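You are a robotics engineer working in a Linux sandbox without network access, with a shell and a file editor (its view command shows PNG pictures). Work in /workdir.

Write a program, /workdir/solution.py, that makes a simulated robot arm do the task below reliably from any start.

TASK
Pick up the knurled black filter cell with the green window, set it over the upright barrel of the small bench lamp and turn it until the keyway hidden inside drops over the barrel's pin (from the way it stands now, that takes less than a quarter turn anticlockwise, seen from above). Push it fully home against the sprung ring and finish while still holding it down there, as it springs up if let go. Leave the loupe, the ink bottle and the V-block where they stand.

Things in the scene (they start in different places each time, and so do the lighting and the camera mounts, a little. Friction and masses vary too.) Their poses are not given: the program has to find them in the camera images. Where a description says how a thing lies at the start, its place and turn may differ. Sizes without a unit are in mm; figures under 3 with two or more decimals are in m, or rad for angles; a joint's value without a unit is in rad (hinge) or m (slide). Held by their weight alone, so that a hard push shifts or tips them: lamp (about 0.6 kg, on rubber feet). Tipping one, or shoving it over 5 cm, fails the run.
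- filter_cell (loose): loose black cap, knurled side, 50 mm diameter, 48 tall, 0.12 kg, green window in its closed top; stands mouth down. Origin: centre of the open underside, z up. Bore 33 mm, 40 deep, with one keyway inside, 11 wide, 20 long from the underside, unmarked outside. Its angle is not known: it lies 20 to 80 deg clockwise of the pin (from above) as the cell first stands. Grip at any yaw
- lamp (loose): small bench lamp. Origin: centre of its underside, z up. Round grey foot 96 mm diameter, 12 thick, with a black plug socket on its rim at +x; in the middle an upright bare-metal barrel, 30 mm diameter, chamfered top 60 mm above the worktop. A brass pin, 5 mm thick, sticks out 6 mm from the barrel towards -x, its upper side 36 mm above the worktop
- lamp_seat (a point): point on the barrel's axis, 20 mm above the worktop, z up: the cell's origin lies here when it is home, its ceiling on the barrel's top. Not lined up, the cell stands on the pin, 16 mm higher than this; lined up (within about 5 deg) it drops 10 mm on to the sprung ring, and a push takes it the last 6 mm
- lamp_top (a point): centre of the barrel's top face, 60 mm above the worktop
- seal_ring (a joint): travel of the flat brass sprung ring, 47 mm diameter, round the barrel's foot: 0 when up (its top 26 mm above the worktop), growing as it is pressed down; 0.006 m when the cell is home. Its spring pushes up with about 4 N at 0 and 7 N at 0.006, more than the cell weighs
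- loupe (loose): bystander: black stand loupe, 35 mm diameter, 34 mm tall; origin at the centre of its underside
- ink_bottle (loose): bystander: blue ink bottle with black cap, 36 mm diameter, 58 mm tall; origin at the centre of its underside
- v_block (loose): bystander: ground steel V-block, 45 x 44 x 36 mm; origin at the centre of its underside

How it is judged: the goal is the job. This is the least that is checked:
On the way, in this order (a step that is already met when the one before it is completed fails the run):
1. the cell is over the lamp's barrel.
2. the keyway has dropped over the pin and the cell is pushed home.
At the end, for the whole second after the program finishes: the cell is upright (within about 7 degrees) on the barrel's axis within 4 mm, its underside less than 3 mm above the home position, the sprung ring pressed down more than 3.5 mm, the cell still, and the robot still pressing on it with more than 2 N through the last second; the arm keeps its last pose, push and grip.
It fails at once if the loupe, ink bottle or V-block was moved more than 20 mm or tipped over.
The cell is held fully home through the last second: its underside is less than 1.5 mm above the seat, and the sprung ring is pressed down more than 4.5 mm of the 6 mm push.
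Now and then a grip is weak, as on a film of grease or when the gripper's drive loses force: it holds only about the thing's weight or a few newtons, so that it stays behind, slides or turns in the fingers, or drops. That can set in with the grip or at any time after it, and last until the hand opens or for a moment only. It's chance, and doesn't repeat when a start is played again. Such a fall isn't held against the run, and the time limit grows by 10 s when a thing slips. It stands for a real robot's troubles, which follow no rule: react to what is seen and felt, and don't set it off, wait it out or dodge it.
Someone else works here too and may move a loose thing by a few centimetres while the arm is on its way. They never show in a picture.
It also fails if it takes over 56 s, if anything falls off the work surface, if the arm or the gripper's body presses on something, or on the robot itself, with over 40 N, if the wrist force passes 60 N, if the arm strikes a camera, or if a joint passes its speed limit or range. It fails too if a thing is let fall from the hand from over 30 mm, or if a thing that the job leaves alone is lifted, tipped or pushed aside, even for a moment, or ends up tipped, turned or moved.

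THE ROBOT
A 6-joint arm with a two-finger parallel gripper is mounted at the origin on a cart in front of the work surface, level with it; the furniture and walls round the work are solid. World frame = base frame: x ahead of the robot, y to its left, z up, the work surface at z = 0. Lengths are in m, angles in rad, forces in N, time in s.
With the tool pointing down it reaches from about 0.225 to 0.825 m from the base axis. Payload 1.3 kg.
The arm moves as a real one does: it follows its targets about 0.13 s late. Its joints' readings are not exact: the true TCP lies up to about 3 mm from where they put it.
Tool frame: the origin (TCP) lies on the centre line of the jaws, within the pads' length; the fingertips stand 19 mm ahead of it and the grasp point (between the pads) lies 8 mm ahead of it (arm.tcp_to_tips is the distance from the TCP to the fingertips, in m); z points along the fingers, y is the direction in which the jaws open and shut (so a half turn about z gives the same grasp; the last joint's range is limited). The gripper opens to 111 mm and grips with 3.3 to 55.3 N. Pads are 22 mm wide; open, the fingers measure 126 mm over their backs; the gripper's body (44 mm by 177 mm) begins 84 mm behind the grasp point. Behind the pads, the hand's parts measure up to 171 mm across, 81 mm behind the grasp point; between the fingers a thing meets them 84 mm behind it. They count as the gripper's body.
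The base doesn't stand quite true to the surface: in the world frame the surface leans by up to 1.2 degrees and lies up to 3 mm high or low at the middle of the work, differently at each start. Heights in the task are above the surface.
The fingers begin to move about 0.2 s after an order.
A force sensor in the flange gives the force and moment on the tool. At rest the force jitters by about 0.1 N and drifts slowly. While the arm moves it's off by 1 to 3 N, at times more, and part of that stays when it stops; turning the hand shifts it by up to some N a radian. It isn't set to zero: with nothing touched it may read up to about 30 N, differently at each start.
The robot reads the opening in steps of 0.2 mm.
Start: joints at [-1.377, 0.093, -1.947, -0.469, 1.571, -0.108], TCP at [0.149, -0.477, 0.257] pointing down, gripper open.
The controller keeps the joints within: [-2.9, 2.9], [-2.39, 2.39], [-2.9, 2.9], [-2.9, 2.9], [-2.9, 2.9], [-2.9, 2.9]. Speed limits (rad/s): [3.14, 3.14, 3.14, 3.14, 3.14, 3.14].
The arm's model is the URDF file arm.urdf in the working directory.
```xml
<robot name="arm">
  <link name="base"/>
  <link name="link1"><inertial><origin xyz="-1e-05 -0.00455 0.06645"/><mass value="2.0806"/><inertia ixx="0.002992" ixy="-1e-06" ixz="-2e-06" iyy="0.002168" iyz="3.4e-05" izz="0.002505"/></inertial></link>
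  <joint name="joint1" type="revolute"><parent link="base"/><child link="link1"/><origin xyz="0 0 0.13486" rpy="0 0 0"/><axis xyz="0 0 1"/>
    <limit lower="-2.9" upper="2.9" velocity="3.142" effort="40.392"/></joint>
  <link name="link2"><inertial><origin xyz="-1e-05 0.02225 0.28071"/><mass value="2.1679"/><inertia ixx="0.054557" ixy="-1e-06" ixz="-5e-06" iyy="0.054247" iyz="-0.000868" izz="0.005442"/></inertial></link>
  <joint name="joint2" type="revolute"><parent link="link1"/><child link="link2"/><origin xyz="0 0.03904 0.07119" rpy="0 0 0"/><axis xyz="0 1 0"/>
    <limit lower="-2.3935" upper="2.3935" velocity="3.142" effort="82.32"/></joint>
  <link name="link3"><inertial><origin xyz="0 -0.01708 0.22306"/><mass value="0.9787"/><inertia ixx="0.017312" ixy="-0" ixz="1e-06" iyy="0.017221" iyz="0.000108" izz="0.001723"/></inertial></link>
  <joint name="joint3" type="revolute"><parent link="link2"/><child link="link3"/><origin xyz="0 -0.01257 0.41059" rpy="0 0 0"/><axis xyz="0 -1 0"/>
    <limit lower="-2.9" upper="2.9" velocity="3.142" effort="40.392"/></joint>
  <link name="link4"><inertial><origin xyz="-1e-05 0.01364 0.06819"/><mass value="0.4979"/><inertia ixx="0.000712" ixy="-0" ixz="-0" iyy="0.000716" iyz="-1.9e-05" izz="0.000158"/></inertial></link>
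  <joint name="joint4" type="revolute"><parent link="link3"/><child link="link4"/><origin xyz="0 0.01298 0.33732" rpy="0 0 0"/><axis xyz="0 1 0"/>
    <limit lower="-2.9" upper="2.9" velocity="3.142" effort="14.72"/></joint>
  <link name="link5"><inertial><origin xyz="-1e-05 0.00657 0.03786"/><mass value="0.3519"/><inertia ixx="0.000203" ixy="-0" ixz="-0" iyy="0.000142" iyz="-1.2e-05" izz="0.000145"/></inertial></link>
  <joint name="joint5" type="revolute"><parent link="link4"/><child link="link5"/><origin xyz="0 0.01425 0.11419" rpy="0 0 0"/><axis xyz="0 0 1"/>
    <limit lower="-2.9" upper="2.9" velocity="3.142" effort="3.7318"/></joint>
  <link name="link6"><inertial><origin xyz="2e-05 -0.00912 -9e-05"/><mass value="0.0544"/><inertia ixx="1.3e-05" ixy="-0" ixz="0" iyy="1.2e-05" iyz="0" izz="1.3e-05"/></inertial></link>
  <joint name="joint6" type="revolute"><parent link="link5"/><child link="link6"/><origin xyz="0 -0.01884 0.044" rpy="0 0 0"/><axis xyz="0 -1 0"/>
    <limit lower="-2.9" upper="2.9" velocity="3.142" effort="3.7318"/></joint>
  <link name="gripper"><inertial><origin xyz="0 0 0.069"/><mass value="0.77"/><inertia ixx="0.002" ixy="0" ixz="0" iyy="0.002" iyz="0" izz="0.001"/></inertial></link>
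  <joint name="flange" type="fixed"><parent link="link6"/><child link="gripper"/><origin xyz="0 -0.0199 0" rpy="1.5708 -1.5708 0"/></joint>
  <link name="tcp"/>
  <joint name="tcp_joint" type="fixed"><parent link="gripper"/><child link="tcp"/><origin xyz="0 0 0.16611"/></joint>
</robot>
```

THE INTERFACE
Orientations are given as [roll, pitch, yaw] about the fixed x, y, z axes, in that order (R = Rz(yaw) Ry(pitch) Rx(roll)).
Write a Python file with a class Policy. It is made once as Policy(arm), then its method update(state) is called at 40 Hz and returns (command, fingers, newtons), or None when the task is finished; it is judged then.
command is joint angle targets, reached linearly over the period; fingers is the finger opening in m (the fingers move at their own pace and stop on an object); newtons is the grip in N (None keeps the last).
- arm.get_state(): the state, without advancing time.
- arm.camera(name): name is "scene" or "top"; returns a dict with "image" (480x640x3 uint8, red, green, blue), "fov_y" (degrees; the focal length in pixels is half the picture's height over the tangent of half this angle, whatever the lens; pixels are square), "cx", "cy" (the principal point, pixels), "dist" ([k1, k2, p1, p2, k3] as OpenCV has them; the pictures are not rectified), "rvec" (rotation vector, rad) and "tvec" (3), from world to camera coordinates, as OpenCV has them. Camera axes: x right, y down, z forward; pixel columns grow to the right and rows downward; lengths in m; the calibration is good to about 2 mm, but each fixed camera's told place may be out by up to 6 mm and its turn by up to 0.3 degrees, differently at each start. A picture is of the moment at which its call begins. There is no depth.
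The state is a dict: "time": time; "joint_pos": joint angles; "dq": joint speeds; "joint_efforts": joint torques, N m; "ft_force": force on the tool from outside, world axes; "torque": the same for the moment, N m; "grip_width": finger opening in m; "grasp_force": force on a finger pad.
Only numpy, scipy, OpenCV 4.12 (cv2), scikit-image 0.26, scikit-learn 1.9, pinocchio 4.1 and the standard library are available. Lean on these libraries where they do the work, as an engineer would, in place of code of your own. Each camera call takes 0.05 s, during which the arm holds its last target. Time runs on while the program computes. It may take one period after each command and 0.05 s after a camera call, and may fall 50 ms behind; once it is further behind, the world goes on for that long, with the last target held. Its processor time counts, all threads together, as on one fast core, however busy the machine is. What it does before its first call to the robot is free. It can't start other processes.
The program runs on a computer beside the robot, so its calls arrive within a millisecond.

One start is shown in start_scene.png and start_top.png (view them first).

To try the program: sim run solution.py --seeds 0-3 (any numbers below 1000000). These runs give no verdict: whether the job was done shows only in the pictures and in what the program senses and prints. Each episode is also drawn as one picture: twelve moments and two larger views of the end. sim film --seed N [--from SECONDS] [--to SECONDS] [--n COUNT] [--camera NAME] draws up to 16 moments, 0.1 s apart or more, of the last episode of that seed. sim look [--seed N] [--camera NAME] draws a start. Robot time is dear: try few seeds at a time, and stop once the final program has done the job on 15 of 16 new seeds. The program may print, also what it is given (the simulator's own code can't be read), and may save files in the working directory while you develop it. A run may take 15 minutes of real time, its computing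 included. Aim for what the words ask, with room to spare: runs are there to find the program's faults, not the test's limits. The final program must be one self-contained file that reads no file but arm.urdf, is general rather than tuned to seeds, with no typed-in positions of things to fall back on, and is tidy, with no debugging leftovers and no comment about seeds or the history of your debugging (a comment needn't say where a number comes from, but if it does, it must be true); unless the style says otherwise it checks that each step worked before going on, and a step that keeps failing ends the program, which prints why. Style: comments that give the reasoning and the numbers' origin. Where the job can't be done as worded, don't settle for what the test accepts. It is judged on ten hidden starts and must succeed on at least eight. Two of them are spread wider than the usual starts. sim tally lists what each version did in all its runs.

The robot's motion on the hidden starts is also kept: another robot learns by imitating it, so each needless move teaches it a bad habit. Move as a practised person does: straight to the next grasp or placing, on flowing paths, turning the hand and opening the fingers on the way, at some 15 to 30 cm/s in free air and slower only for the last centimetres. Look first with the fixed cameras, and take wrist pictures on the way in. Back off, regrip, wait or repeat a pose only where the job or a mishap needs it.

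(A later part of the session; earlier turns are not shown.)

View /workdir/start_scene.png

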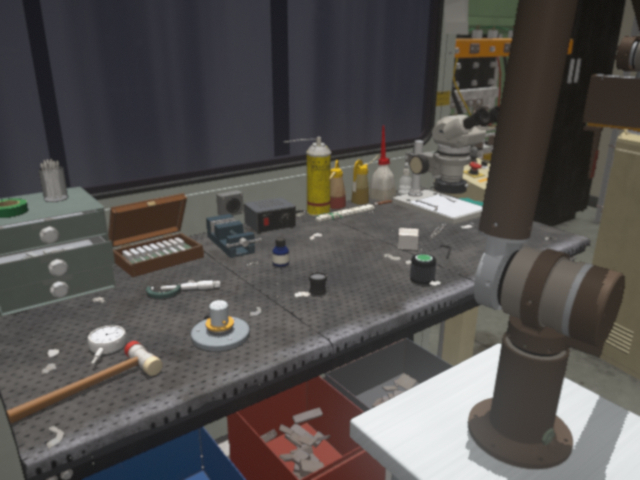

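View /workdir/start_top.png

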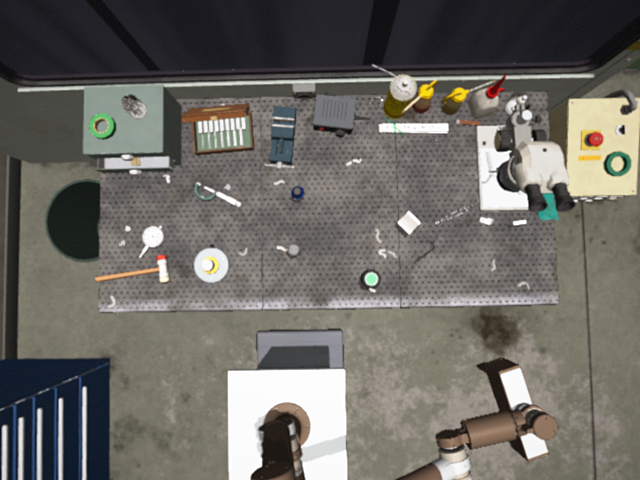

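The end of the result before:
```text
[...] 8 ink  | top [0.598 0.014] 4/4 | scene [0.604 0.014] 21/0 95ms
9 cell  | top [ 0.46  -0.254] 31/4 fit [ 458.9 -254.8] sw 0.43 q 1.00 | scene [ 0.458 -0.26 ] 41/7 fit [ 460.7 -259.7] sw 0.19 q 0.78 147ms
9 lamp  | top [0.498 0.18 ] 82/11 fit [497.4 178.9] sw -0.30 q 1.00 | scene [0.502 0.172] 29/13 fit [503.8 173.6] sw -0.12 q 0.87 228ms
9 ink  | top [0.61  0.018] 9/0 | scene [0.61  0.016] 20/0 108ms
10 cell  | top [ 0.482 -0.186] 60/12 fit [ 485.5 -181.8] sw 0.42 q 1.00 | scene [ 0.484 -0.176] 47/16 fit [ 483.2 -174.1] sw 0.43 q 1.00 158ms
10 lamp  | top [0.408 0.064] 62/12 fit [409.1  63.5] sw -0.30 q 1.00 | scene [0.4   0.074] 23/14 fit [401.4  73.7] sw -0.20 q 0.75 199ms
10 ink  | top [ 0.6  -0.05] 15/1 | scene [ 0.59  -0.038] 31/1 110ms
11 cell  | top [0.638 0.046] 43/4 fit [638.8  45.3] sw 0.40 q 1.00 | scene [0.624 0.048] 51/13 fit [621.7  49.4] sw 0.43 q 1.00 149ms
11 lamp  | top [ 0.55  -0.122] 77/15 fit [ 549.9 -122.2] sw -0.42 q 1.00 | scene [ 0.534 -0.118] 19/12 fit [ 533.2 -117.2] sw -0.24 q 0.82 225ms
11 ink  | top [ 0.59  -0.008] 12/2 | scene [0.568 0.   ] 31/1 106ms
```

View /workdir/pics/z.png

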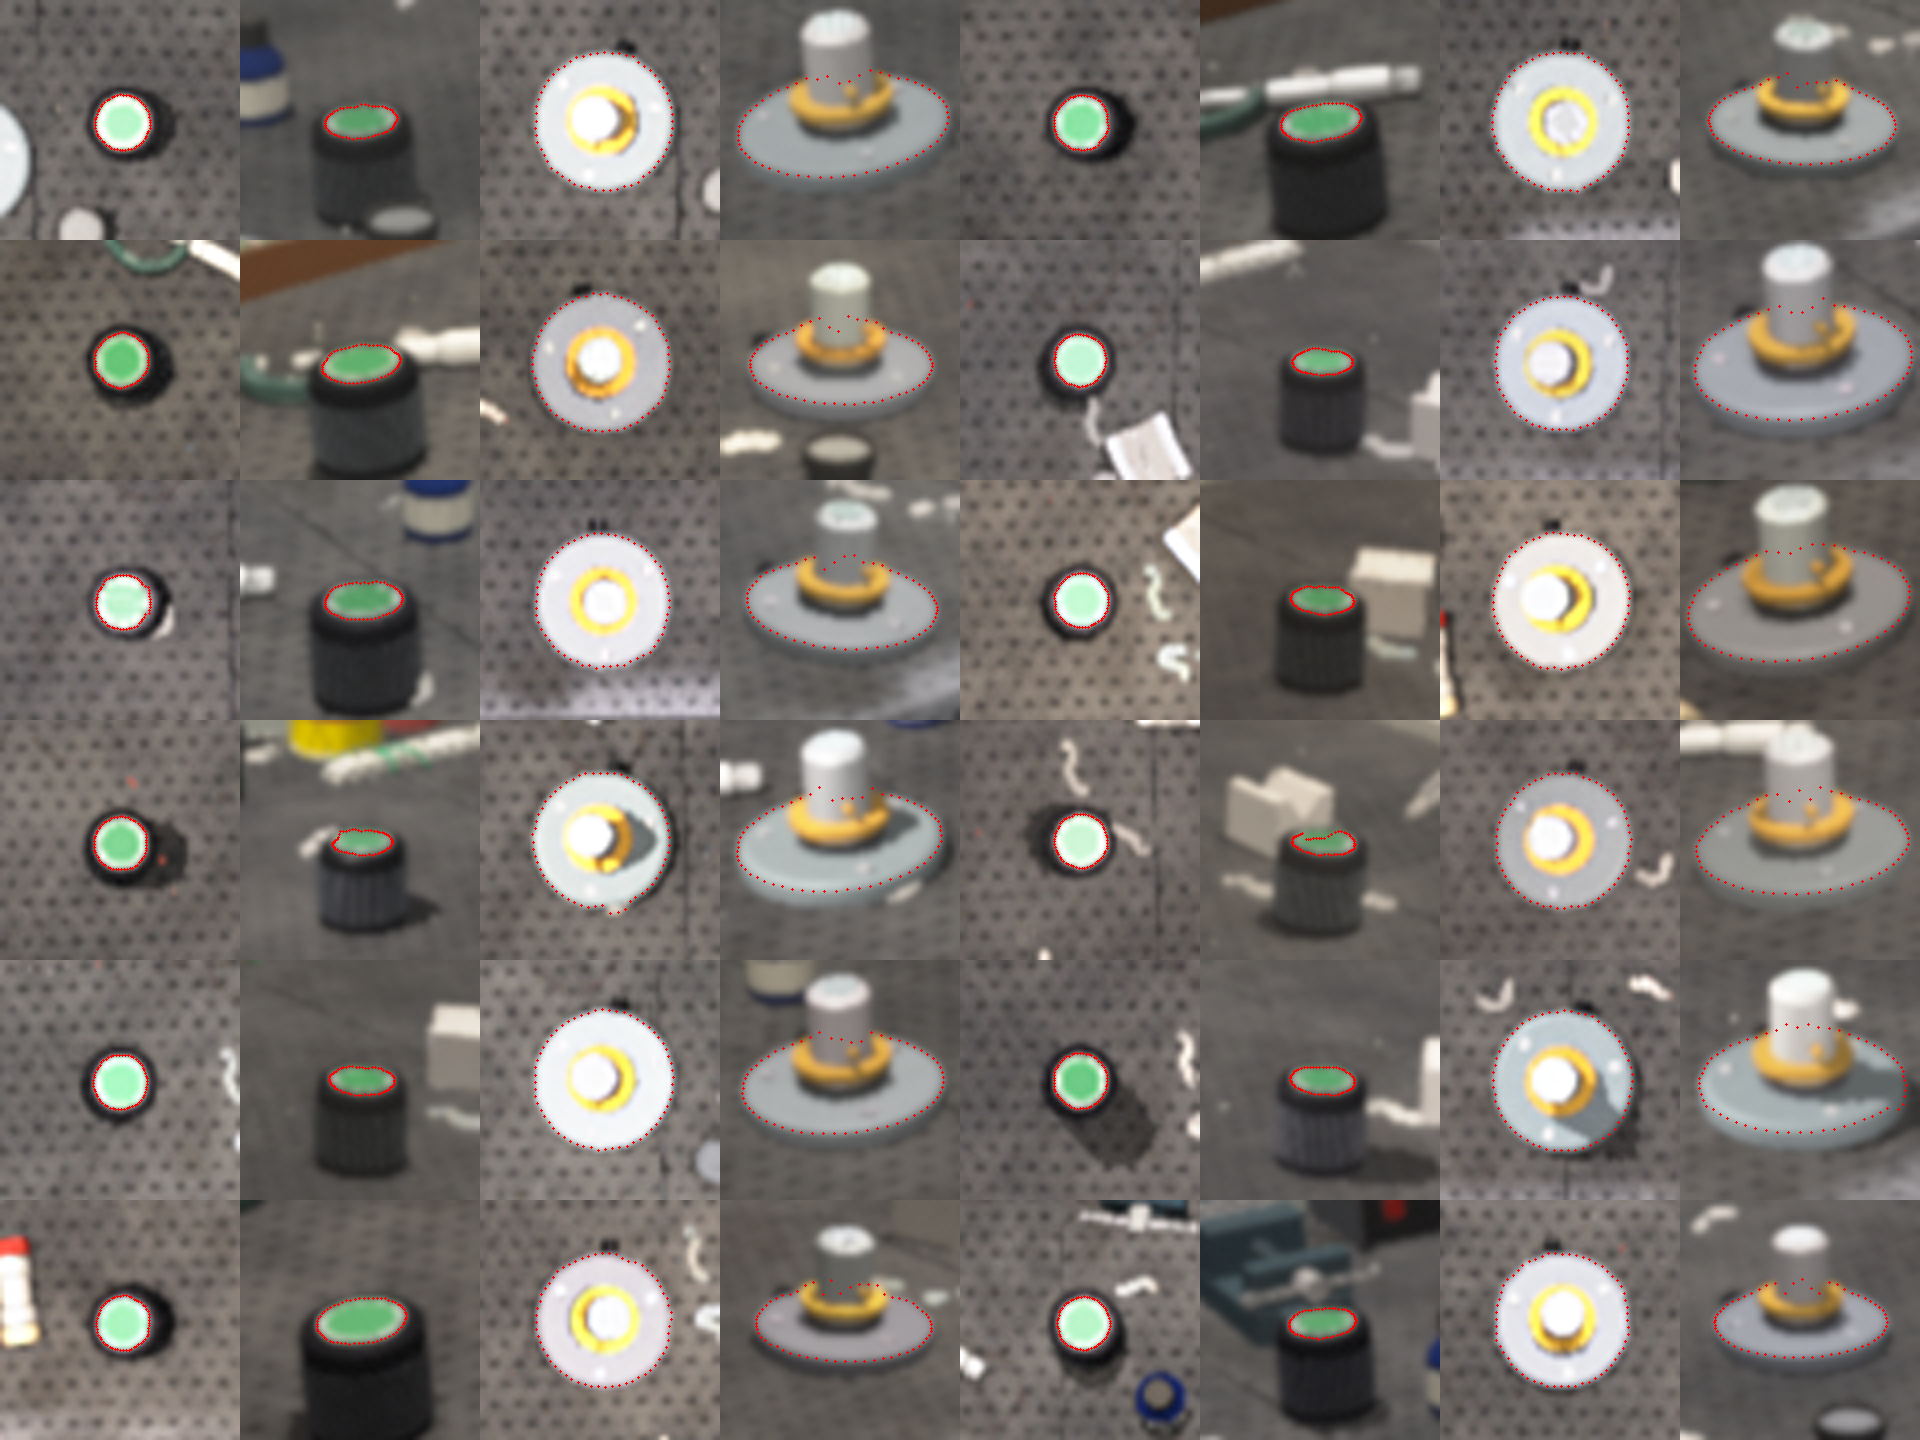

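```bash
cd /workdir; mkdir -p logs; cat dev/vis.py > dev/exp1.py; cat >> dev/exp1.py <<'E'
import pinocchio as pin, pickle
class Policy:
    def __init__(s,arm):
        s.arm=arm;s.m=pin.buildModelFromUrdf('arm.urdf');s.d=s.m.createData();s.f=s.m.getFrameId('tcp')
        s.log=[];s.pics=[];s.g=s.run();s.w=.08;s.n=30;s.tag=''
    def fk(s,q):
        pin.framesForwardKinematics(s.m,s.d,q);T=s.d.oMf[s.f];return np.r_[T.translation,np.arctan2(T.rotation[1,0],T.rotation[0,0])]
    def ik(s,p):
        R=pin.rpy.rpyToMatrix(np.pi,0,p[3])
        for k in range(3):
            pin.framesForwardKinematics(s.m,s.d,s.q);T=s.d.oMf[s.f];e=np.r_[p[:3]-T.translation,pin.log3(R@T.rotation.T)]
            s.q=s.q+np.linalg.solve(pin.computeFrameJacobian(s.m,s.d,s.q,s.f,pin.LOCAL_WORLD_ALIGNED),e)
    def move(s,p,T,tag=''):
        s.tag=tag;a=s.p.copy();n=int(T*40)
        for i in range(1,n+1):
            u=i/n;s.p=a+(np.array(p)-a)*(10*u**3-15*u**4+6*u**5);yield
    def snap(s):
        s.pics.append((s.tag,s.fk(s.st['joint_pos']),{n:s.arm.camera(n) for n in('scene','top')}))
    def run(s):
        s.q=s.st['joint_pos'].copy();s.p=s.fk(s.q);s.snap()
        V={n:View(c) for n,c in s.pics[0][2].items()};corner=(.28,-.45);shape=(240,450);P={}
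        for nm,sc,z,zf,rad in (('cell',score_cell,.048,.048,.017),('lamp',score_lamp,.02,.012,.048)):
            S=sc(V['top'].plan(corner,shape,z));k=np.unravel_index(S.argmax(),S.shape);c=np.r_[np.array(corner)+np.array(k)*.002,zf]
            P[nm]=fit_disc(V['top'],c,rad)[1]
        c,l=P['cell'],P['lamp'];y=-.6;print(c,l)
        yield from s.move([c[0],c[1],.1,y],2.5,'go');yield from s.move(s.p,.4,'hover');s.snap()
        yield from s.move([c[0],c[1],.04,y],1,'down');yield from s.move(s.p,.4,'open');s.snap()
        s.w=0;yield from s.move(s.p,1.2,'close');s.snap()
        yield from s.move([c[0],c[1],.125,y],.8,'lift');yield from s.move(s.p,.5,'up');s.snap()
        yield from s.move([l[0],l[1],.125,y+.2],1.5,'carry');yield from s.move(s.p,.6,'over');s.snap()
        f0=s.st['ft_force'][2];s.tag='ins'
        while s.st['ft_force'][2]-f0<4 and s.p[2]>.06:
            s.p[2]-=.012/40;yield
        yield from s.move(s.p,.6,'touch');s.snap()
        s.tag='turn'
        for i in range(130):
            s.p[3]+=.5/40;s.p[2]+=np.clip((s.st['ft_force'][2]-f0-5)*.00003,-.0003,.0003);s.p[2]=max(s.p[2],.056);yield
        yield from s.move(s.p,.5,'end');s.snap()
        pickle.dump((s.log,s.pics),open('logs/e1.pkl','wb'))
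    def update(s,st):
        s.st=st
        try: next(s.g)
        except StopIteration: return None
        s.ik(s.p);s.log.append((s.tag,st,s.p.copy(),s.fk(st['joint_pos']),s.q.copy()))
        return s.q,s.w,s.n
E
sim run dev/exp1.py --seeds 4; ls pics
cat > dev/plot.py <<'E'
import numpy as np,cv2
def plot(t,series,fn,marks=(),W=1800,H=170):
    ims=[]
    for name,Y in series:
        Y=np.array(Y,float).reshape(len(t),-1);im=np.full((H,W,3),255,np.uint8);lo,hi=np.nanmin(Y),np.nanmax(Y)+1e-9
        X=lambda x:(x-t[0])/(t[-1]-t[0])*(W-70)+65
        for v in np.linspace(lo,hi,5):
            y=int(H-8-(v-lo)/(hi-lo)*(H-20));cv2.line(im,(60,y),(W,y),(220,)*3);cv2.putText(im,'%.4g'%v,(0,y+3),0,.4,(0,0,0))
        for tm,s in marks:
            cv2.line(im,(int(X(tm)),0),(int(X(tm)),H),(180,)*3)
            if not ims: cv2.putText(im,'%s %.1f'%(s,tm),(int(X(tm)),24+12*(marks.index((tm,s))%4)),0,.4,(0,0,0))
        for k in range(Y.shape[1]):
            cv2.polylines(im,[np.c_[X(t),H-8-(Y[:,k]-lo)/(hi-lo)*(H-20)].astype(np.int32)],False,[(0,0,255),(0,150,0),(255,0,0),(0,0,0)][k%4],1,cv2.LINE_AA)
        cv2.putText(im,name,(70,12),0,.5,(0,0,0));ims.append(im)
    cv2.imwrite(fn,np.vstack(ims))
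E
cat > dev/p1.py <<'E'
import sys;sys.path.insert(0,'dev')
from plot import *;from vis import View
import pickle
L,pics=pickle.load(open('logs/e1.pkl','rb'))
t=np.array([l[1]['time'] for l in L]);g=lambda k:np.array([l[1][k] for l in L]);C=np.array([l[2] for l in L]);A=np.array([l[3] for l in L])
mk=[(t[i],L[i][0]) for i in range(len(L)) if i==0 or L[i][0]!=L[i-1][0]]
plot(t,[('z',np.c_[C[:,2],A[:,2]]),('err mm',np.clip((A-C)[:,:3]*1e3,-4,4)),('F',g('ft_force')-g('ft_force')[0]),('M',g('torque')-g('torque')[0]),('w',g('grip_width')),('gf',g('grasp_force')),('yaw',np.c_[C[:,3],A[:,3]])],'pics/p.png',mk)
r=[]
for tag,p,d in pics[1:]:
    c=[]
    for n,h in(('scene',70),('top',70)):
        V=View(d[n]);u,v=V.project(p[:3]).round().astype(int);im=cv2.getRectSubPix(V.rgb[...,::-1].copy(),(2*h-40,2*h+20),(float(u),float(v)));im=cv2.resize(im,None,fx=2.7,fy=2.7,interpolation=cv2.INTER_CUBIC);c.append(im)
    r.append(np.vstack(c))
cv2.imwrite('pics/z.png',np.hstack(r))
E
python3 dev/p1.py
```

View /workdir/pics/z.png

View /workdir/pics/p.png

```text
seed 4: ran (20.53 s, 0.11 s of it while the program computed)
  peaks (forces smoothed over 0.04 s; joint_speed as a share of its limit): {'wrist_N': 7.53, 'joint_speed': 0.25}
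  printed:
    [ 0.50190684 -0.17608021  0.048     ] [0.49496323 0.10146699 0.012     ]
seed 4 drawn, picture: /workdir/pics/film_13_4.png
1 run
film_13_4.png
m_scene.png
m_top.png
z.png
```

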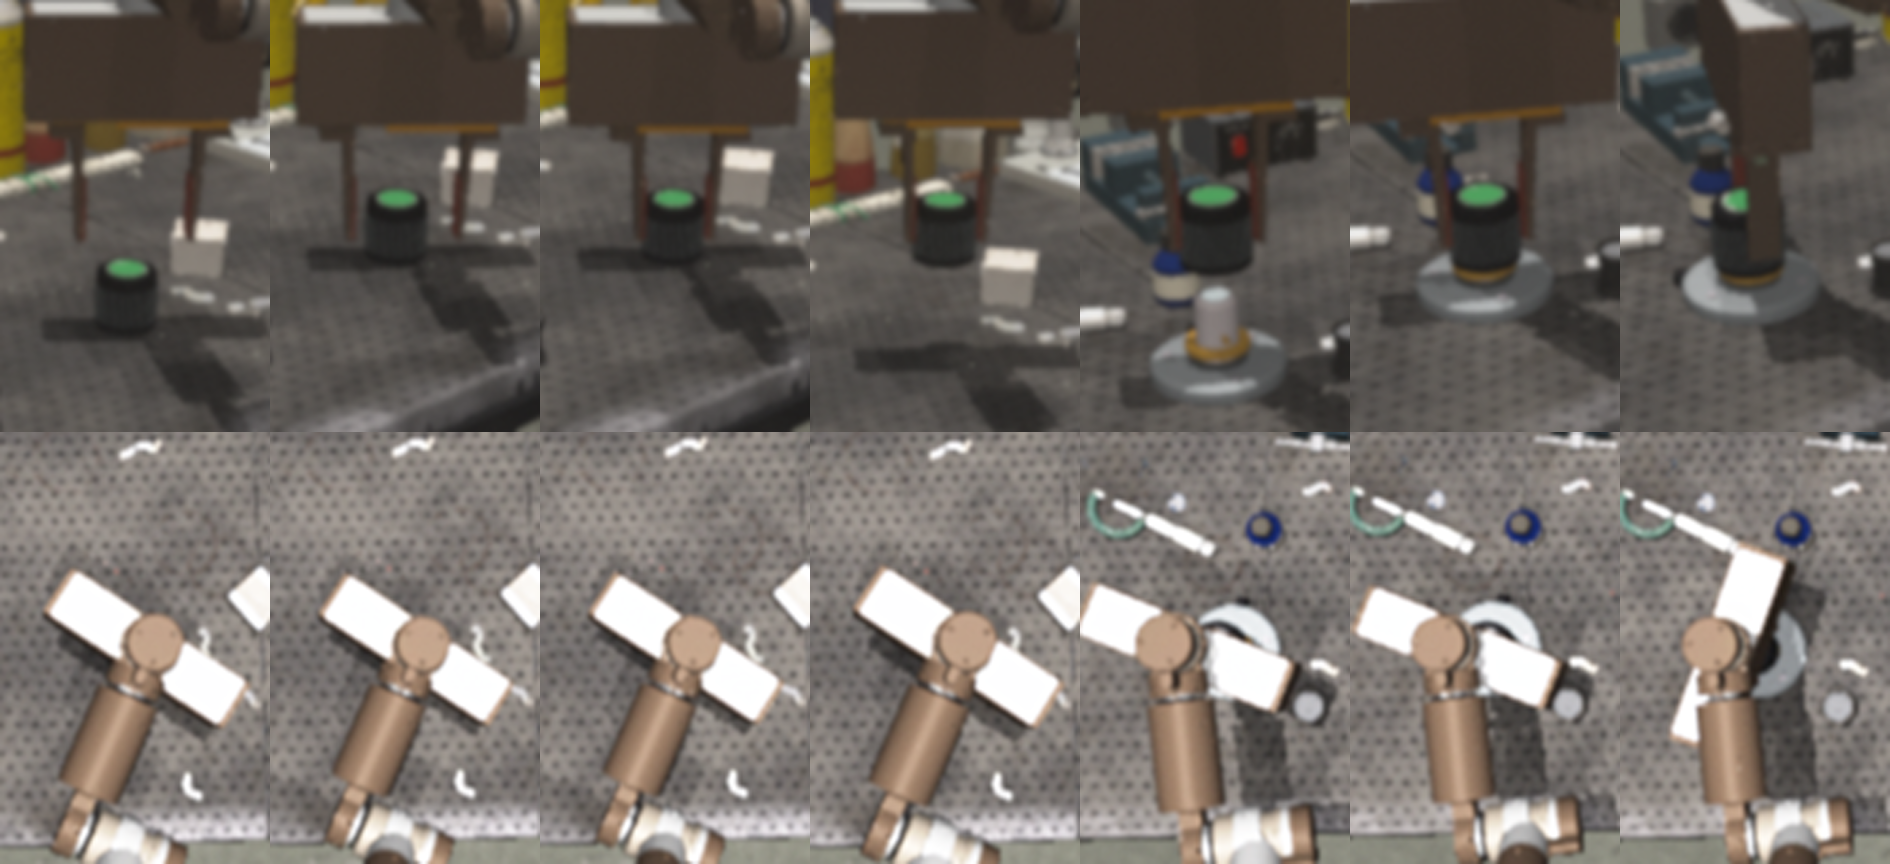

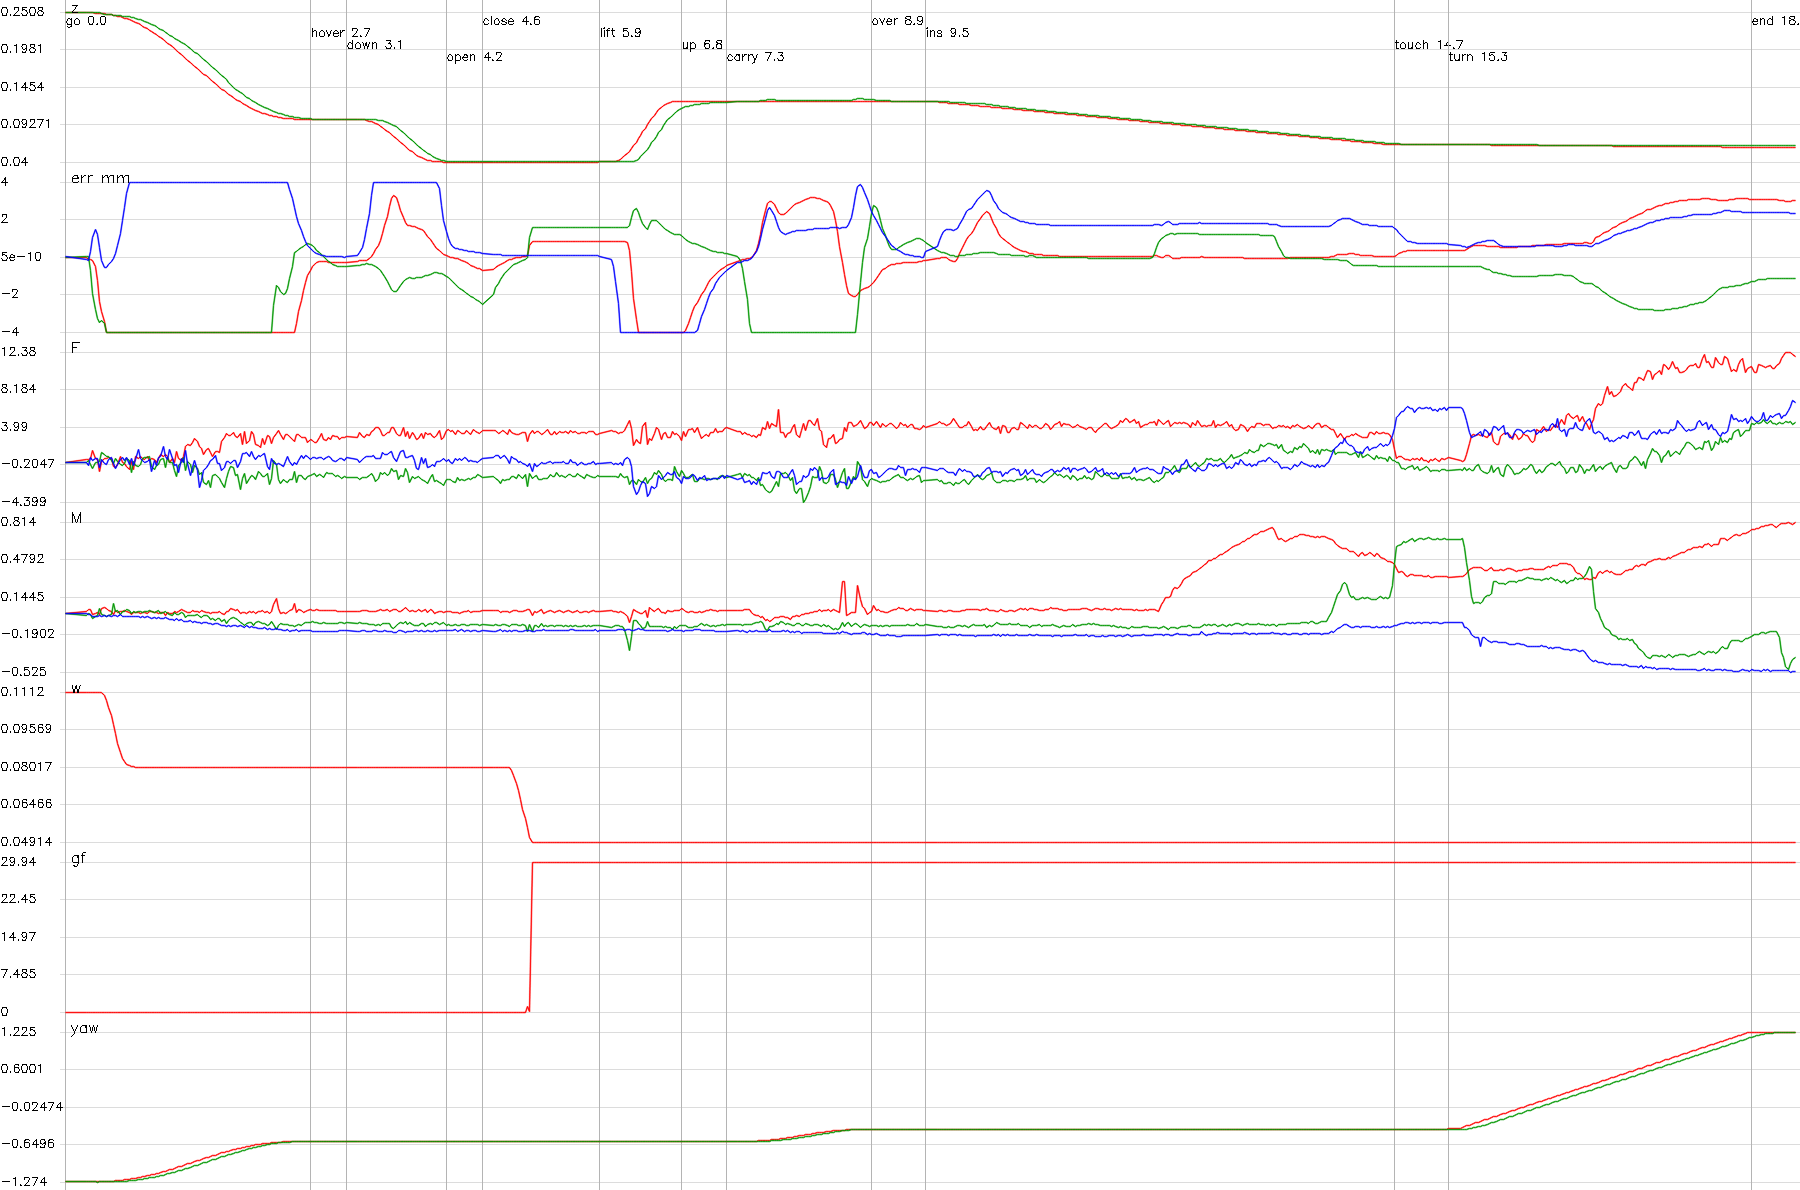

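View /workdir/pics/film_13_4.png

```bash
cd /workdir; cat > dev/t2.py <<'E'
import sys;sys.path.insert(0,'dev')
from vis import *
import pickle
L,pics=pickle.load(open('logs/e1.pkl','rb'))
r=[]
for tag,p,d in pics:
    V=View(d['top']);c,s=np.cos(p[3]),np.sin(p[3])
    a,b=np.meshgrid(np.arange(-.11,.11,.0005),np.arange(-.05,.05,.0005),indexing='ij')
    P=np.stack([p[0]+b*c-a*s,p[1]+b*s+a*c,a*0+p[2]+.15],-1)
    im=cv2.remap(V.rgb[...,::-1],V.project(P).astype('f4'),None,cv2.INTER_CUBIC)
    g=im[...,0].astype(float)
    def edges(v,x):
        k=np.where(v>190)[0];return (x[k[0]]*1e3).round(1),(x[k[-1]]*1e3).round(1)
    try: print(tag,p.round(3),edges(g[:,80:120].mean(1),a[:,0]),edges(g[60:100].mean(0),b[0]),edges(g[340:380].mean(0),b[0]))
    except Exception as e: print(tag)
    r.append(im)
r2=[]
for tag,p,d in pics[1:]:
    V=View(d['scene']);c,s=np.cos(p[3]),np.sin(p[3])
    im=V.rgb[...,::-1].copy();im=cv2.resize(im,None,fx=3,fy=3,interpolation=cv2.INTER_CUBIC)
    for h in (.076,.14,.15,.16,-.019):
      for a in(-.0885,.0885,-.025,.025):
        u=V.project([p[0]-.022*c-a*s,p[1]-.022*s+a*c,p[2]+h]);cv2.circle(im,tuple(((u+.5)*3).astype(int)),2,(0,0,255),-1)
    u=V.project(p[:3]+[0,0,.09])*3
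    r2.append(cv2.getRectSubPix(im,(400,500),tuple(map(float,u))))
cv2.imwrite('pics/z.png',np.vstack([np.hstack(r),np.hstack([r2[i] for i in(0,2,4,6)])]))
t=np.array([l[1]['time'] for l in L])
for l in L:
    if 13.8<l[1]['time']<15.6: print('%.3f'%l[1]['time'],(l[2][:3]*1e3).round(2),((l[3]-l[2])[:3]*1e3).round(2),(l[1]['ft_force']-L[400][1]['ft_force']).round(1),(l[1]['torque']-L[400][1]['torque']).round(2))
E
python3 dev/t2.py
```

View /workdir/pics/z.png

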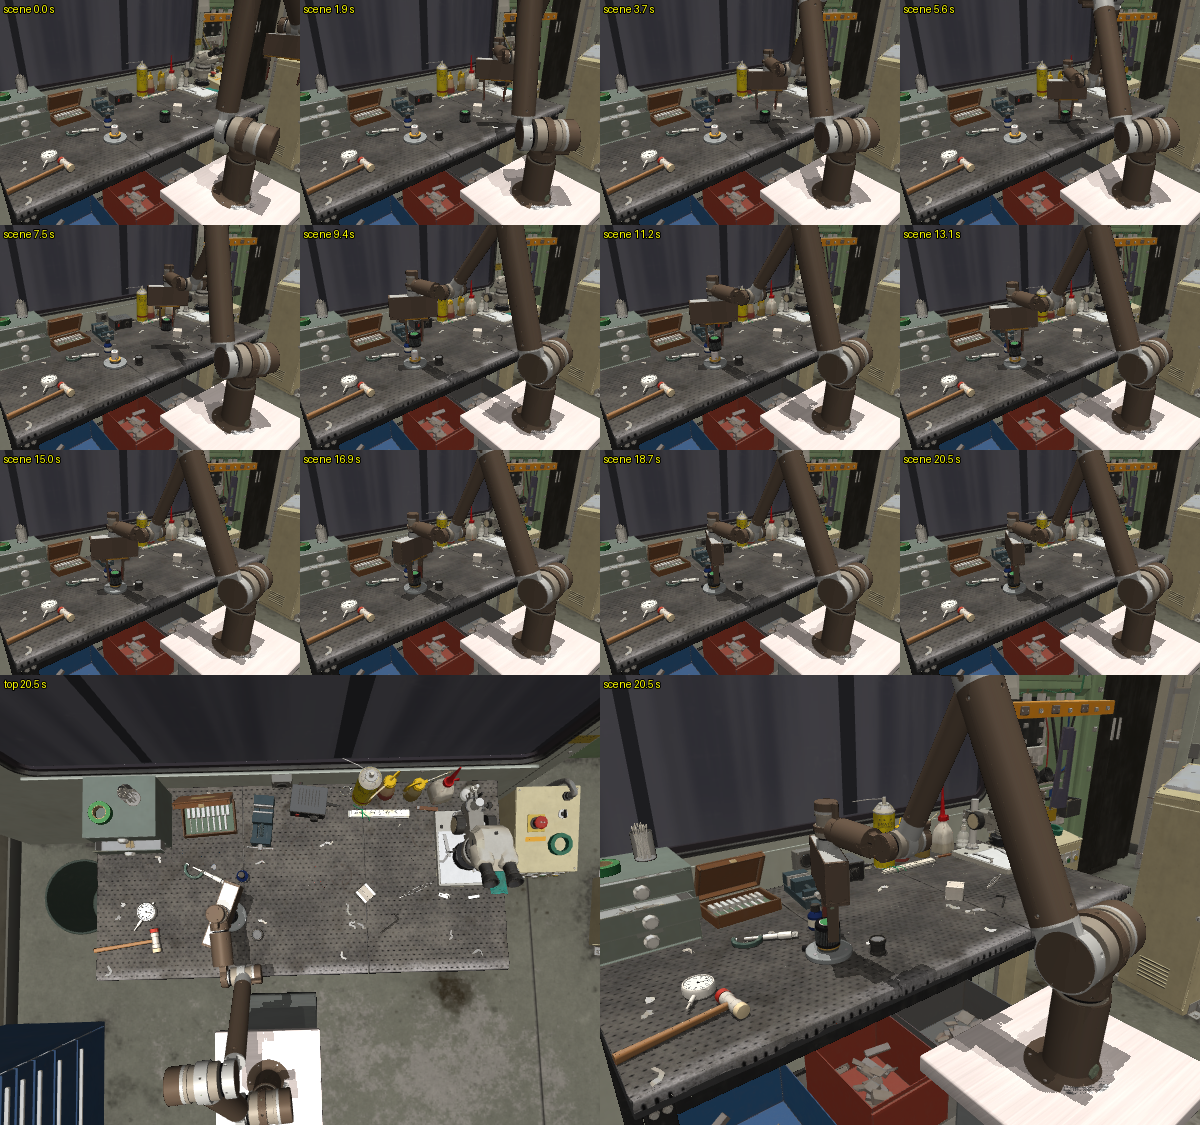

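```text
 [ 0.145 -0.476  0.25  -1.273] (np.float64(-95.0), np.float64(73.5)) (np.float64(-19.5), np.float64(14.0)) (np.float64(-17.5), np.float64(21.5))
hover [ 0.502 -0.177  0.1   -0.6  ] (np.float64(-88.5), np.float64(82.0)) (np.float64(-27.0), np.float64(16.5)) (np.float64(-25.0), np.float64(17.5))
open [ 0.501 -0.179  0.04  -0.604] (np.float64(-88.5), np.float64(82.0)) (np.float64(-27.0), np.float64(16.0)) (np.float64(-26.0), np.float64(17.5))
close [ 0.503 -0.175  0.04  -0.599] (np.float64(-90.0), np.float64(80.5)) (np.float64(-27.0), np.float64(16.5)) (np.float64(-25.0), np.float64(18.0))
up [ 0.501 -0.176  0.124 -0.6  ] (np.float64(-88.5), np.float64(82.0)) (np.float64(-26.5), np.float64(16.5)) (np.float64(-24.5), np.float64(18.0))
over [ 0.495  0.102  0.125 -0.399] (np.float64(-85.0), np.float64(85.5)) (np.float64(-26.5), np.float64(22.0)) (np.float64(-24.5), np.float64(18.5))
touch [ 0.495  0.101  0.065 -0.4  ] (np.float64(-85.0), np.float64(86.0)) (np.float64(-27.0), np.float64(16.0)) (np.float64(-25.5), np.float64(18.0))
end [0.498 0.1   0.063 1.215] (np.float64(-80.0), np.float64(-17.5)) (np.float64(-22.0), np.float64(21.5)) (np.float64(6.5), np.float64(22.5))
13.808 [494.96 101.47  74.3 ] [-0.02 -0.09  1.63] [0.1 2.8 0.6] [0.64 0.01 0.02]
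13.833 [494.96 101.47  74.  ] [-0.03 -0.1   1.62] [0.2 3.2 1. ] [0.65 0.02 0.02]
13.858 [494.96 101.47  73.7 ] [-0.03 -0.1   1.62] [0.2 2.6 0.7] [0.64 0.02 0.02]
13.883 [494.96 101.47  73.4 ] [-0.03 -0.1   1.62] [-0.2  3.2  0.9] [0.65 0.03 0.02]
13.908 [494.96 101.47  73.1 ] [-0.03 -0.11  1.61] [-0.   3.   0.8] [0.65 0.03 0.02]
13.933 [494.96 101.47  72.8 ] [-0.03 -0.11  1.62] [-0.1  3.2  1.1] [0.64 0.04 0.02]
13.958 [494.96 101.47  72.5 ] [-0.02 -0.12  1.64] [-0.3  3.1  1.3] [0.63 0.07 0.02]
13.983 [494.96 101.47  72.2 ] [ 0.01 -0.13  1.7 ] [-0.5  3.   2. ] [0.62 0.11 0.04]
14.008 [494.96 101.47  71.9 ] [ 0.05 -0.14  1.77] [-0.5  3.2  2.6] [0.61 0.16 0.03]
14.033 [494.96 101.47  71.6 ] [ 0.09 -0.15  1.85] [-1.   2.7  3. ] [0.58 0.22 0.05]
14.058 [494.96 101.47  71.3 ] [ 0.12 -0.16  1.92] [-1.4  2.8  3. ] [0.57 0.27 0.06]
14.083 [494.96 101.47  71.  ] [ 0.15 -0.17  1.99] [-1.   2.9  3.5] [0.55 0.31 0.08]
14.108 [494.96 101.47  70.7 ] [ 0.16 -0.18  2.04] [-1.3  2.8  3.3] [0.54 0.37 0.09]
14.133 [494.96 101.47  70.4 ] [ 0.16 -0.19  2.07] [-1.6  2.8  4. ] [0.54 0.38 0.1 ]
14.158 [494.96 101.47  70.1 ] [ 0.15 -0.2   2.06] [-1.3  2.8  3.5] [0.54 0.36 0.1 ]
14.183 [494.96 101.47  69.8 ] [ 0.18 -0.3   2.04] [-1.3  2.6  3.1] [0.52 0.28 0.09]
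14.208 [494.96 101.47  69.5 ] [ 0.2  -0.41  1.98] [-1.1  2.6  3.2] [0.52 0.25 0.07]
14.233 [494.96 101.47  69.2 ] [ 0.18 -0.45  1.93] [-1.2  2.8  3. ] [0.52 0.25 0.08]
14.258 [494.96 101.47  68.9 ] [ 0.14 -0.45  1.87] [-0.9  2.8  2.5] [0.5  0.23 0.08]
14.283 [494.96 101.47  68.6 ] [ 0.11 -0.45  1.82] [-1.2  2.3  2.3] [0.47 0.23 0.08]
14.308 [494.96 101.47  68.3 ] [ 0.1  -0.46  1.78] [-1.3  3.   2.4] [0.5  0.24 0.08]
14.333 [494.96 101.47  68.  ] [ 0.09 -0.46  1.75] [-1.4  2.4  2.3] [0.5  0.25 0.08]
14.358 [494.96 101.47  67.7 ] [ 0.08 -0.46  1.73] [-1.3  2.4  2.7] [0.48 0.24 0.08]
14.383 [494.96 101.47  67.4 ] [ 0.07 -0.46  1.71] [-1.4  2.6  3. ] [0.49 0.25 0.08]
14.408 [494.96 101.47  67.1 ] [ 0.06 -0.47  1.69] [-0.8  2.5  2.6] [0.5  0.24 0.08]
14.433 [494.96 101.47  66.8 ] [ 0.06 -0.47  1.67] [-0.8  2.3  2.9] [0.5  0.23 0.07]
14.458 [494.96 101.47  66.5 ] [ 0.05 -0.47  1.66] [-1.   2.1  2.9] [0.47 0.23 0.07]
14.483 [494.96 101.47  66.2 ] [ 0.04 -0.48  1.65] [-0.7  2.6  2.9] [0.5  0.23 0.08]
14.508 [494.96 101.47  65.9 ] [ 0.04 -0.48  1.64] [-0.9  2.2  3.1] [0.49 0.25 0.07]
14.533 [494.96 101.47  65.6 ] [ 0.04 -0.48  1.64] [-1.   2.3  3.4] [0.46 0.25 0.08]
14.558 [494.96 101.47  65.3 ] [ 0.03 -0.48  1.63] [-0.8  2.1  3.1] [0.45 0.24 0.08]
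14.583 [494.96 101.47  65.  ] [ 0.03 -0.49  1.62] [-0.9  2.2  3.3] [0.44 0.25 0.08]
14.608 [494.96 101.47  64.7 ] [ 0.02 -0.49  1.61] [-0.9  1.9  3.2] [0.43 0.24 0.09]
14.633 [494.96 101.47  64.4 ] [ 0.02 -0.49  1.61] [-1.   2.4  3.3] [0.43 0.24 0.08]
14.658 [494.96 101.47  64.1 ] [ 0.02 -0.49  1.62] [-1.6  2.   4.3] [0.42 0.36 0.08]
14.683 [494.96 101.47  64.1 ] [ 0.05 -0.5   1.53] [-2.8  2.   5.1] [0.4  0.55 0.1 ]
14.708 [494.96 101.47  64.1 ] [ 0.09 -0.5   1.44] [-3.7  1.8  6.2] [0.36 0.7  0.09]
14.733 [494.96 101.47  64.1 ] [ 0.18 -0.5   1.28] [-3.6  1.7  6.5] [0.33 0.71 0.1 ]
14.758 [494.96 101.47  64.1 ] [ 0.24 -0.5   1.13] [-3.5  1.1  7. ] [0.34 0.72 0.11]
14.783 [494.96 101.47  64.1 ] [ 0.28 -0.5   1.01] [-3.7  1.   6.9] [0.33 0.74 0.11]
14.808 [494.96 101.47  64.1 ] [ 0.3  -0.49  0.93] [-3.8  1.   7.3] [0.3  0.74 0.12]
14.833 [494.96 101.47  64.1 ] [ 0.32 -0.49  0.85] [-3.9  1.1  7.5] [0.29 0.75 0.12]
14.858 [494.96 101.47  64.1 ] [ 0.34 -0.49  0.8 ] [-3.9  1.2  7.3] [0.31 0.76 0.11]
14.883 [494.96 101.47  64.1 ] [ 0.35 -0.49  0.77] [-3.7  1.4  7.3] [0.31 0.77 0.12]
14.908 [494.96 101.47  64.1 ] [ 0.35 -0.49  0.75] [-3.8  1.   6.9] [0.3  0.75 0.11]
14.933 [494.96 101.47  64.1 ] [ 0.36 -0.49  0.74] [-3.8  1.3  7.2] [0.3  0.76 0.12]
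14.958 [494.96 101.47  64.1 ] [ 0.36 -0.49  0.74] [-4.   0.9  7.4] [0.3  0.77 0.12]
14.983 [494.96 101.47  64.1 ] [ 0.36 -0.49  0.73] [-3.7  1.   7.3] [0.3  0.77 0.11]
15.008 [494.96 101.47  64.1 ] [ 0.36 -0.48  0.74] [-4.   1.1  7.3] [0.29 0.77 0.12]
15.033 [494.96 101.47  64.1 ] [ 0.36 -0.49  0.73] [-4.   1.3  7.4] [0.29 0.77 0.12]
15.058 [494.96 101.47  64.1 ] [ 0.36 -0.49  0.73] [-4.1  1.   7.3] [0.3  0.78 0.12]
15.083 [494.96 101.47  64.1 ] [ 0.36 -0.49  0.73] [-3.9  0.7  7.4] [0.29 0.77 0.12]
15.108 [494.96 101.47  64.1 ] [ 0.36 -0.49  0.73] [-4.   0.8  7.1] [0.28 0.76 0.12]
15.133 [494.96 101.47  64.1 ] [ 0.36 -0.49  0.73] [-3.7  0.9  7.1] [0.29 0.77 0.12]
15.158 [494.96 101.47  64.1 ] [ 0.36 -0.49  0.73] [-4.   0.9  7. ] [0.29 0.77 0.12]
15.183 [494.96 101.47  64.1 ] [ 0.36 -0.49  0.73] [-4.1  0.7  7.3] [0.29 0.77 0.11]
15.208 [494.96 101.47  64.1 ] [ 0.36 -0.49  0.73] [-3.7  0.9  7.2] [0.29 0.77 0.11]
15.233 [494.96 101.47  64.1 ] [ 0.36 -0.49  0.73] [-3.8  1.   7.4] [0.29 0.77 0.12]
15.258 [494.96 101.47  64.1 ] [ 0.36 -0.49  0.73] [-3.7  0.8  7.1] [0.29 0.76 0.12]
15.283 [494.96 101.47  64.15] [ 0.36 -0.49  0.68] [-3.7  0.9  7.4] [0.29 0.76 0.12]
15.408 [494.96 101.47  64.2 ] [ 0.36 -0.49  0.63] [-3.9  1.   7.4] [0.29 0.77 0.12]
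15.433 [494.96 101.47  64.25] [ 0.36 -0.49  0.58] [-4.   0.9  7.3] [0.29 0.77 0.12]
15.458 [494.96 101.47  64.28] [ 0.37 -0.48  0.55] [-3.9  1.1  6.7] [0.3  0.7  0.08]
15.483 [494.96 101.47  64.29] [ 0.42 -0.48  0.52] [-3.3  0.8  5.9] [0.32 0.56 0.07]
15.508 [494.96 101.47  64.25] [ 0.49 -0.49  0.55] [-2.   1.   4.6] [0.36 0.4  0.05]
15.533 [494.96 101.47  64.21] [ 0.56 -0.48  0.62] [-1.1  0.9  4.1] [0.36 0.25 0.01]
15.558 [494.96 101.47  64.16] [ 0.6  -0.49  0.67] [-1.   0.8  4.1] [ 0.37  0.19 -0.01]
15.583 [494.96 101.47  64.12] [ 0.6  -0.51  0.71] [-1.2  1.3  4.3] [ 0.38  0.2  -0.01]
```

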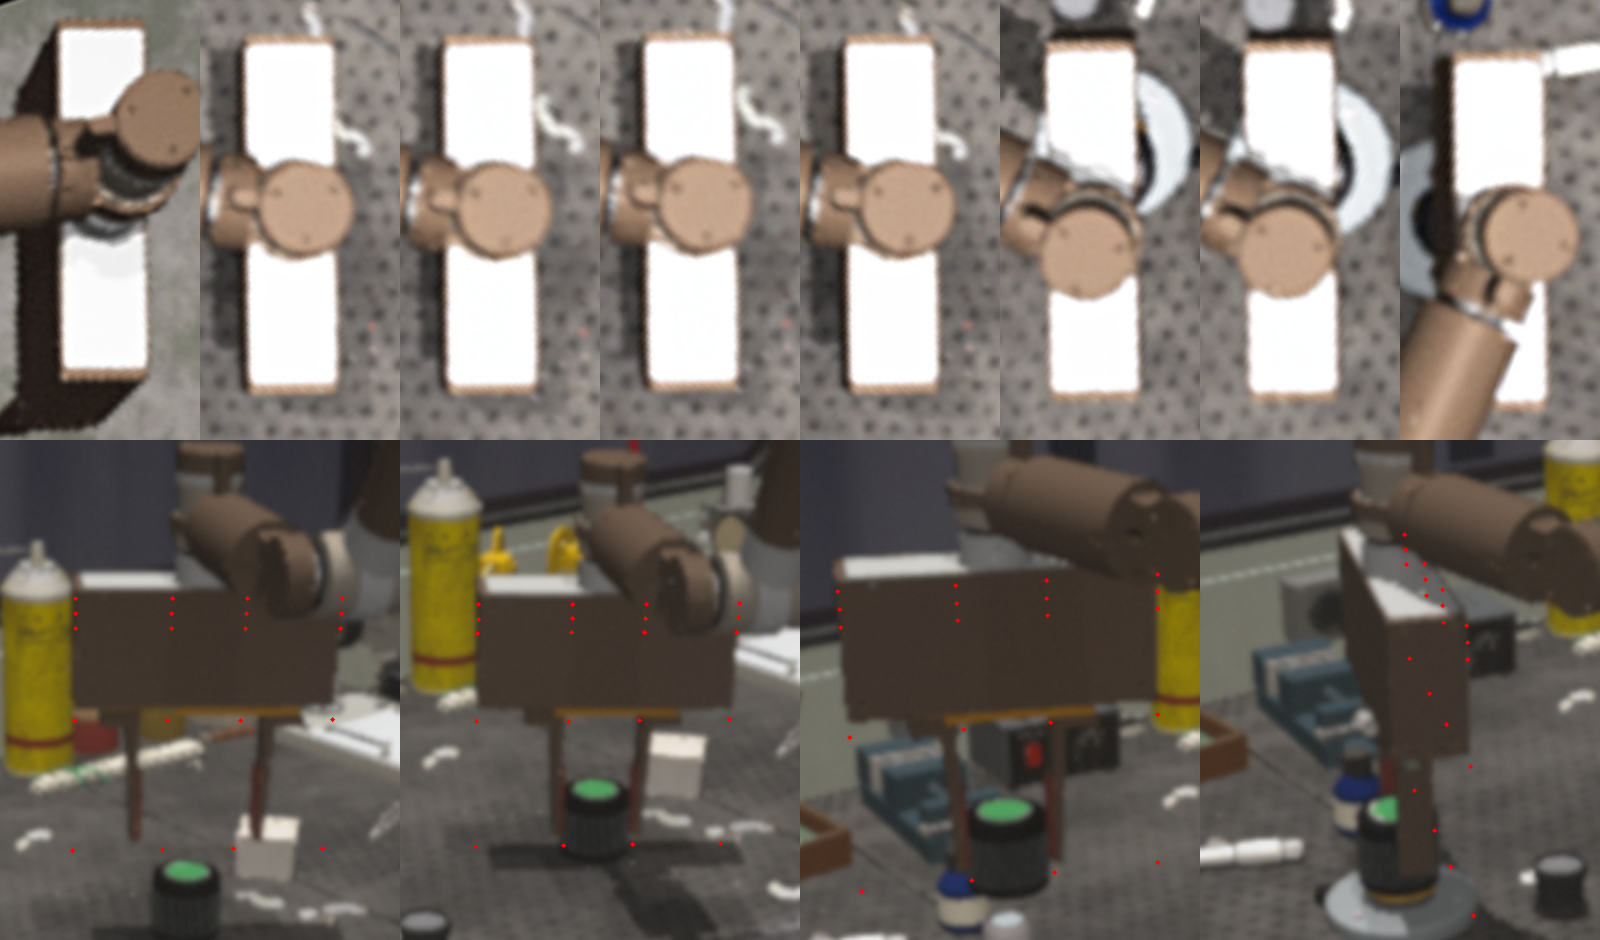

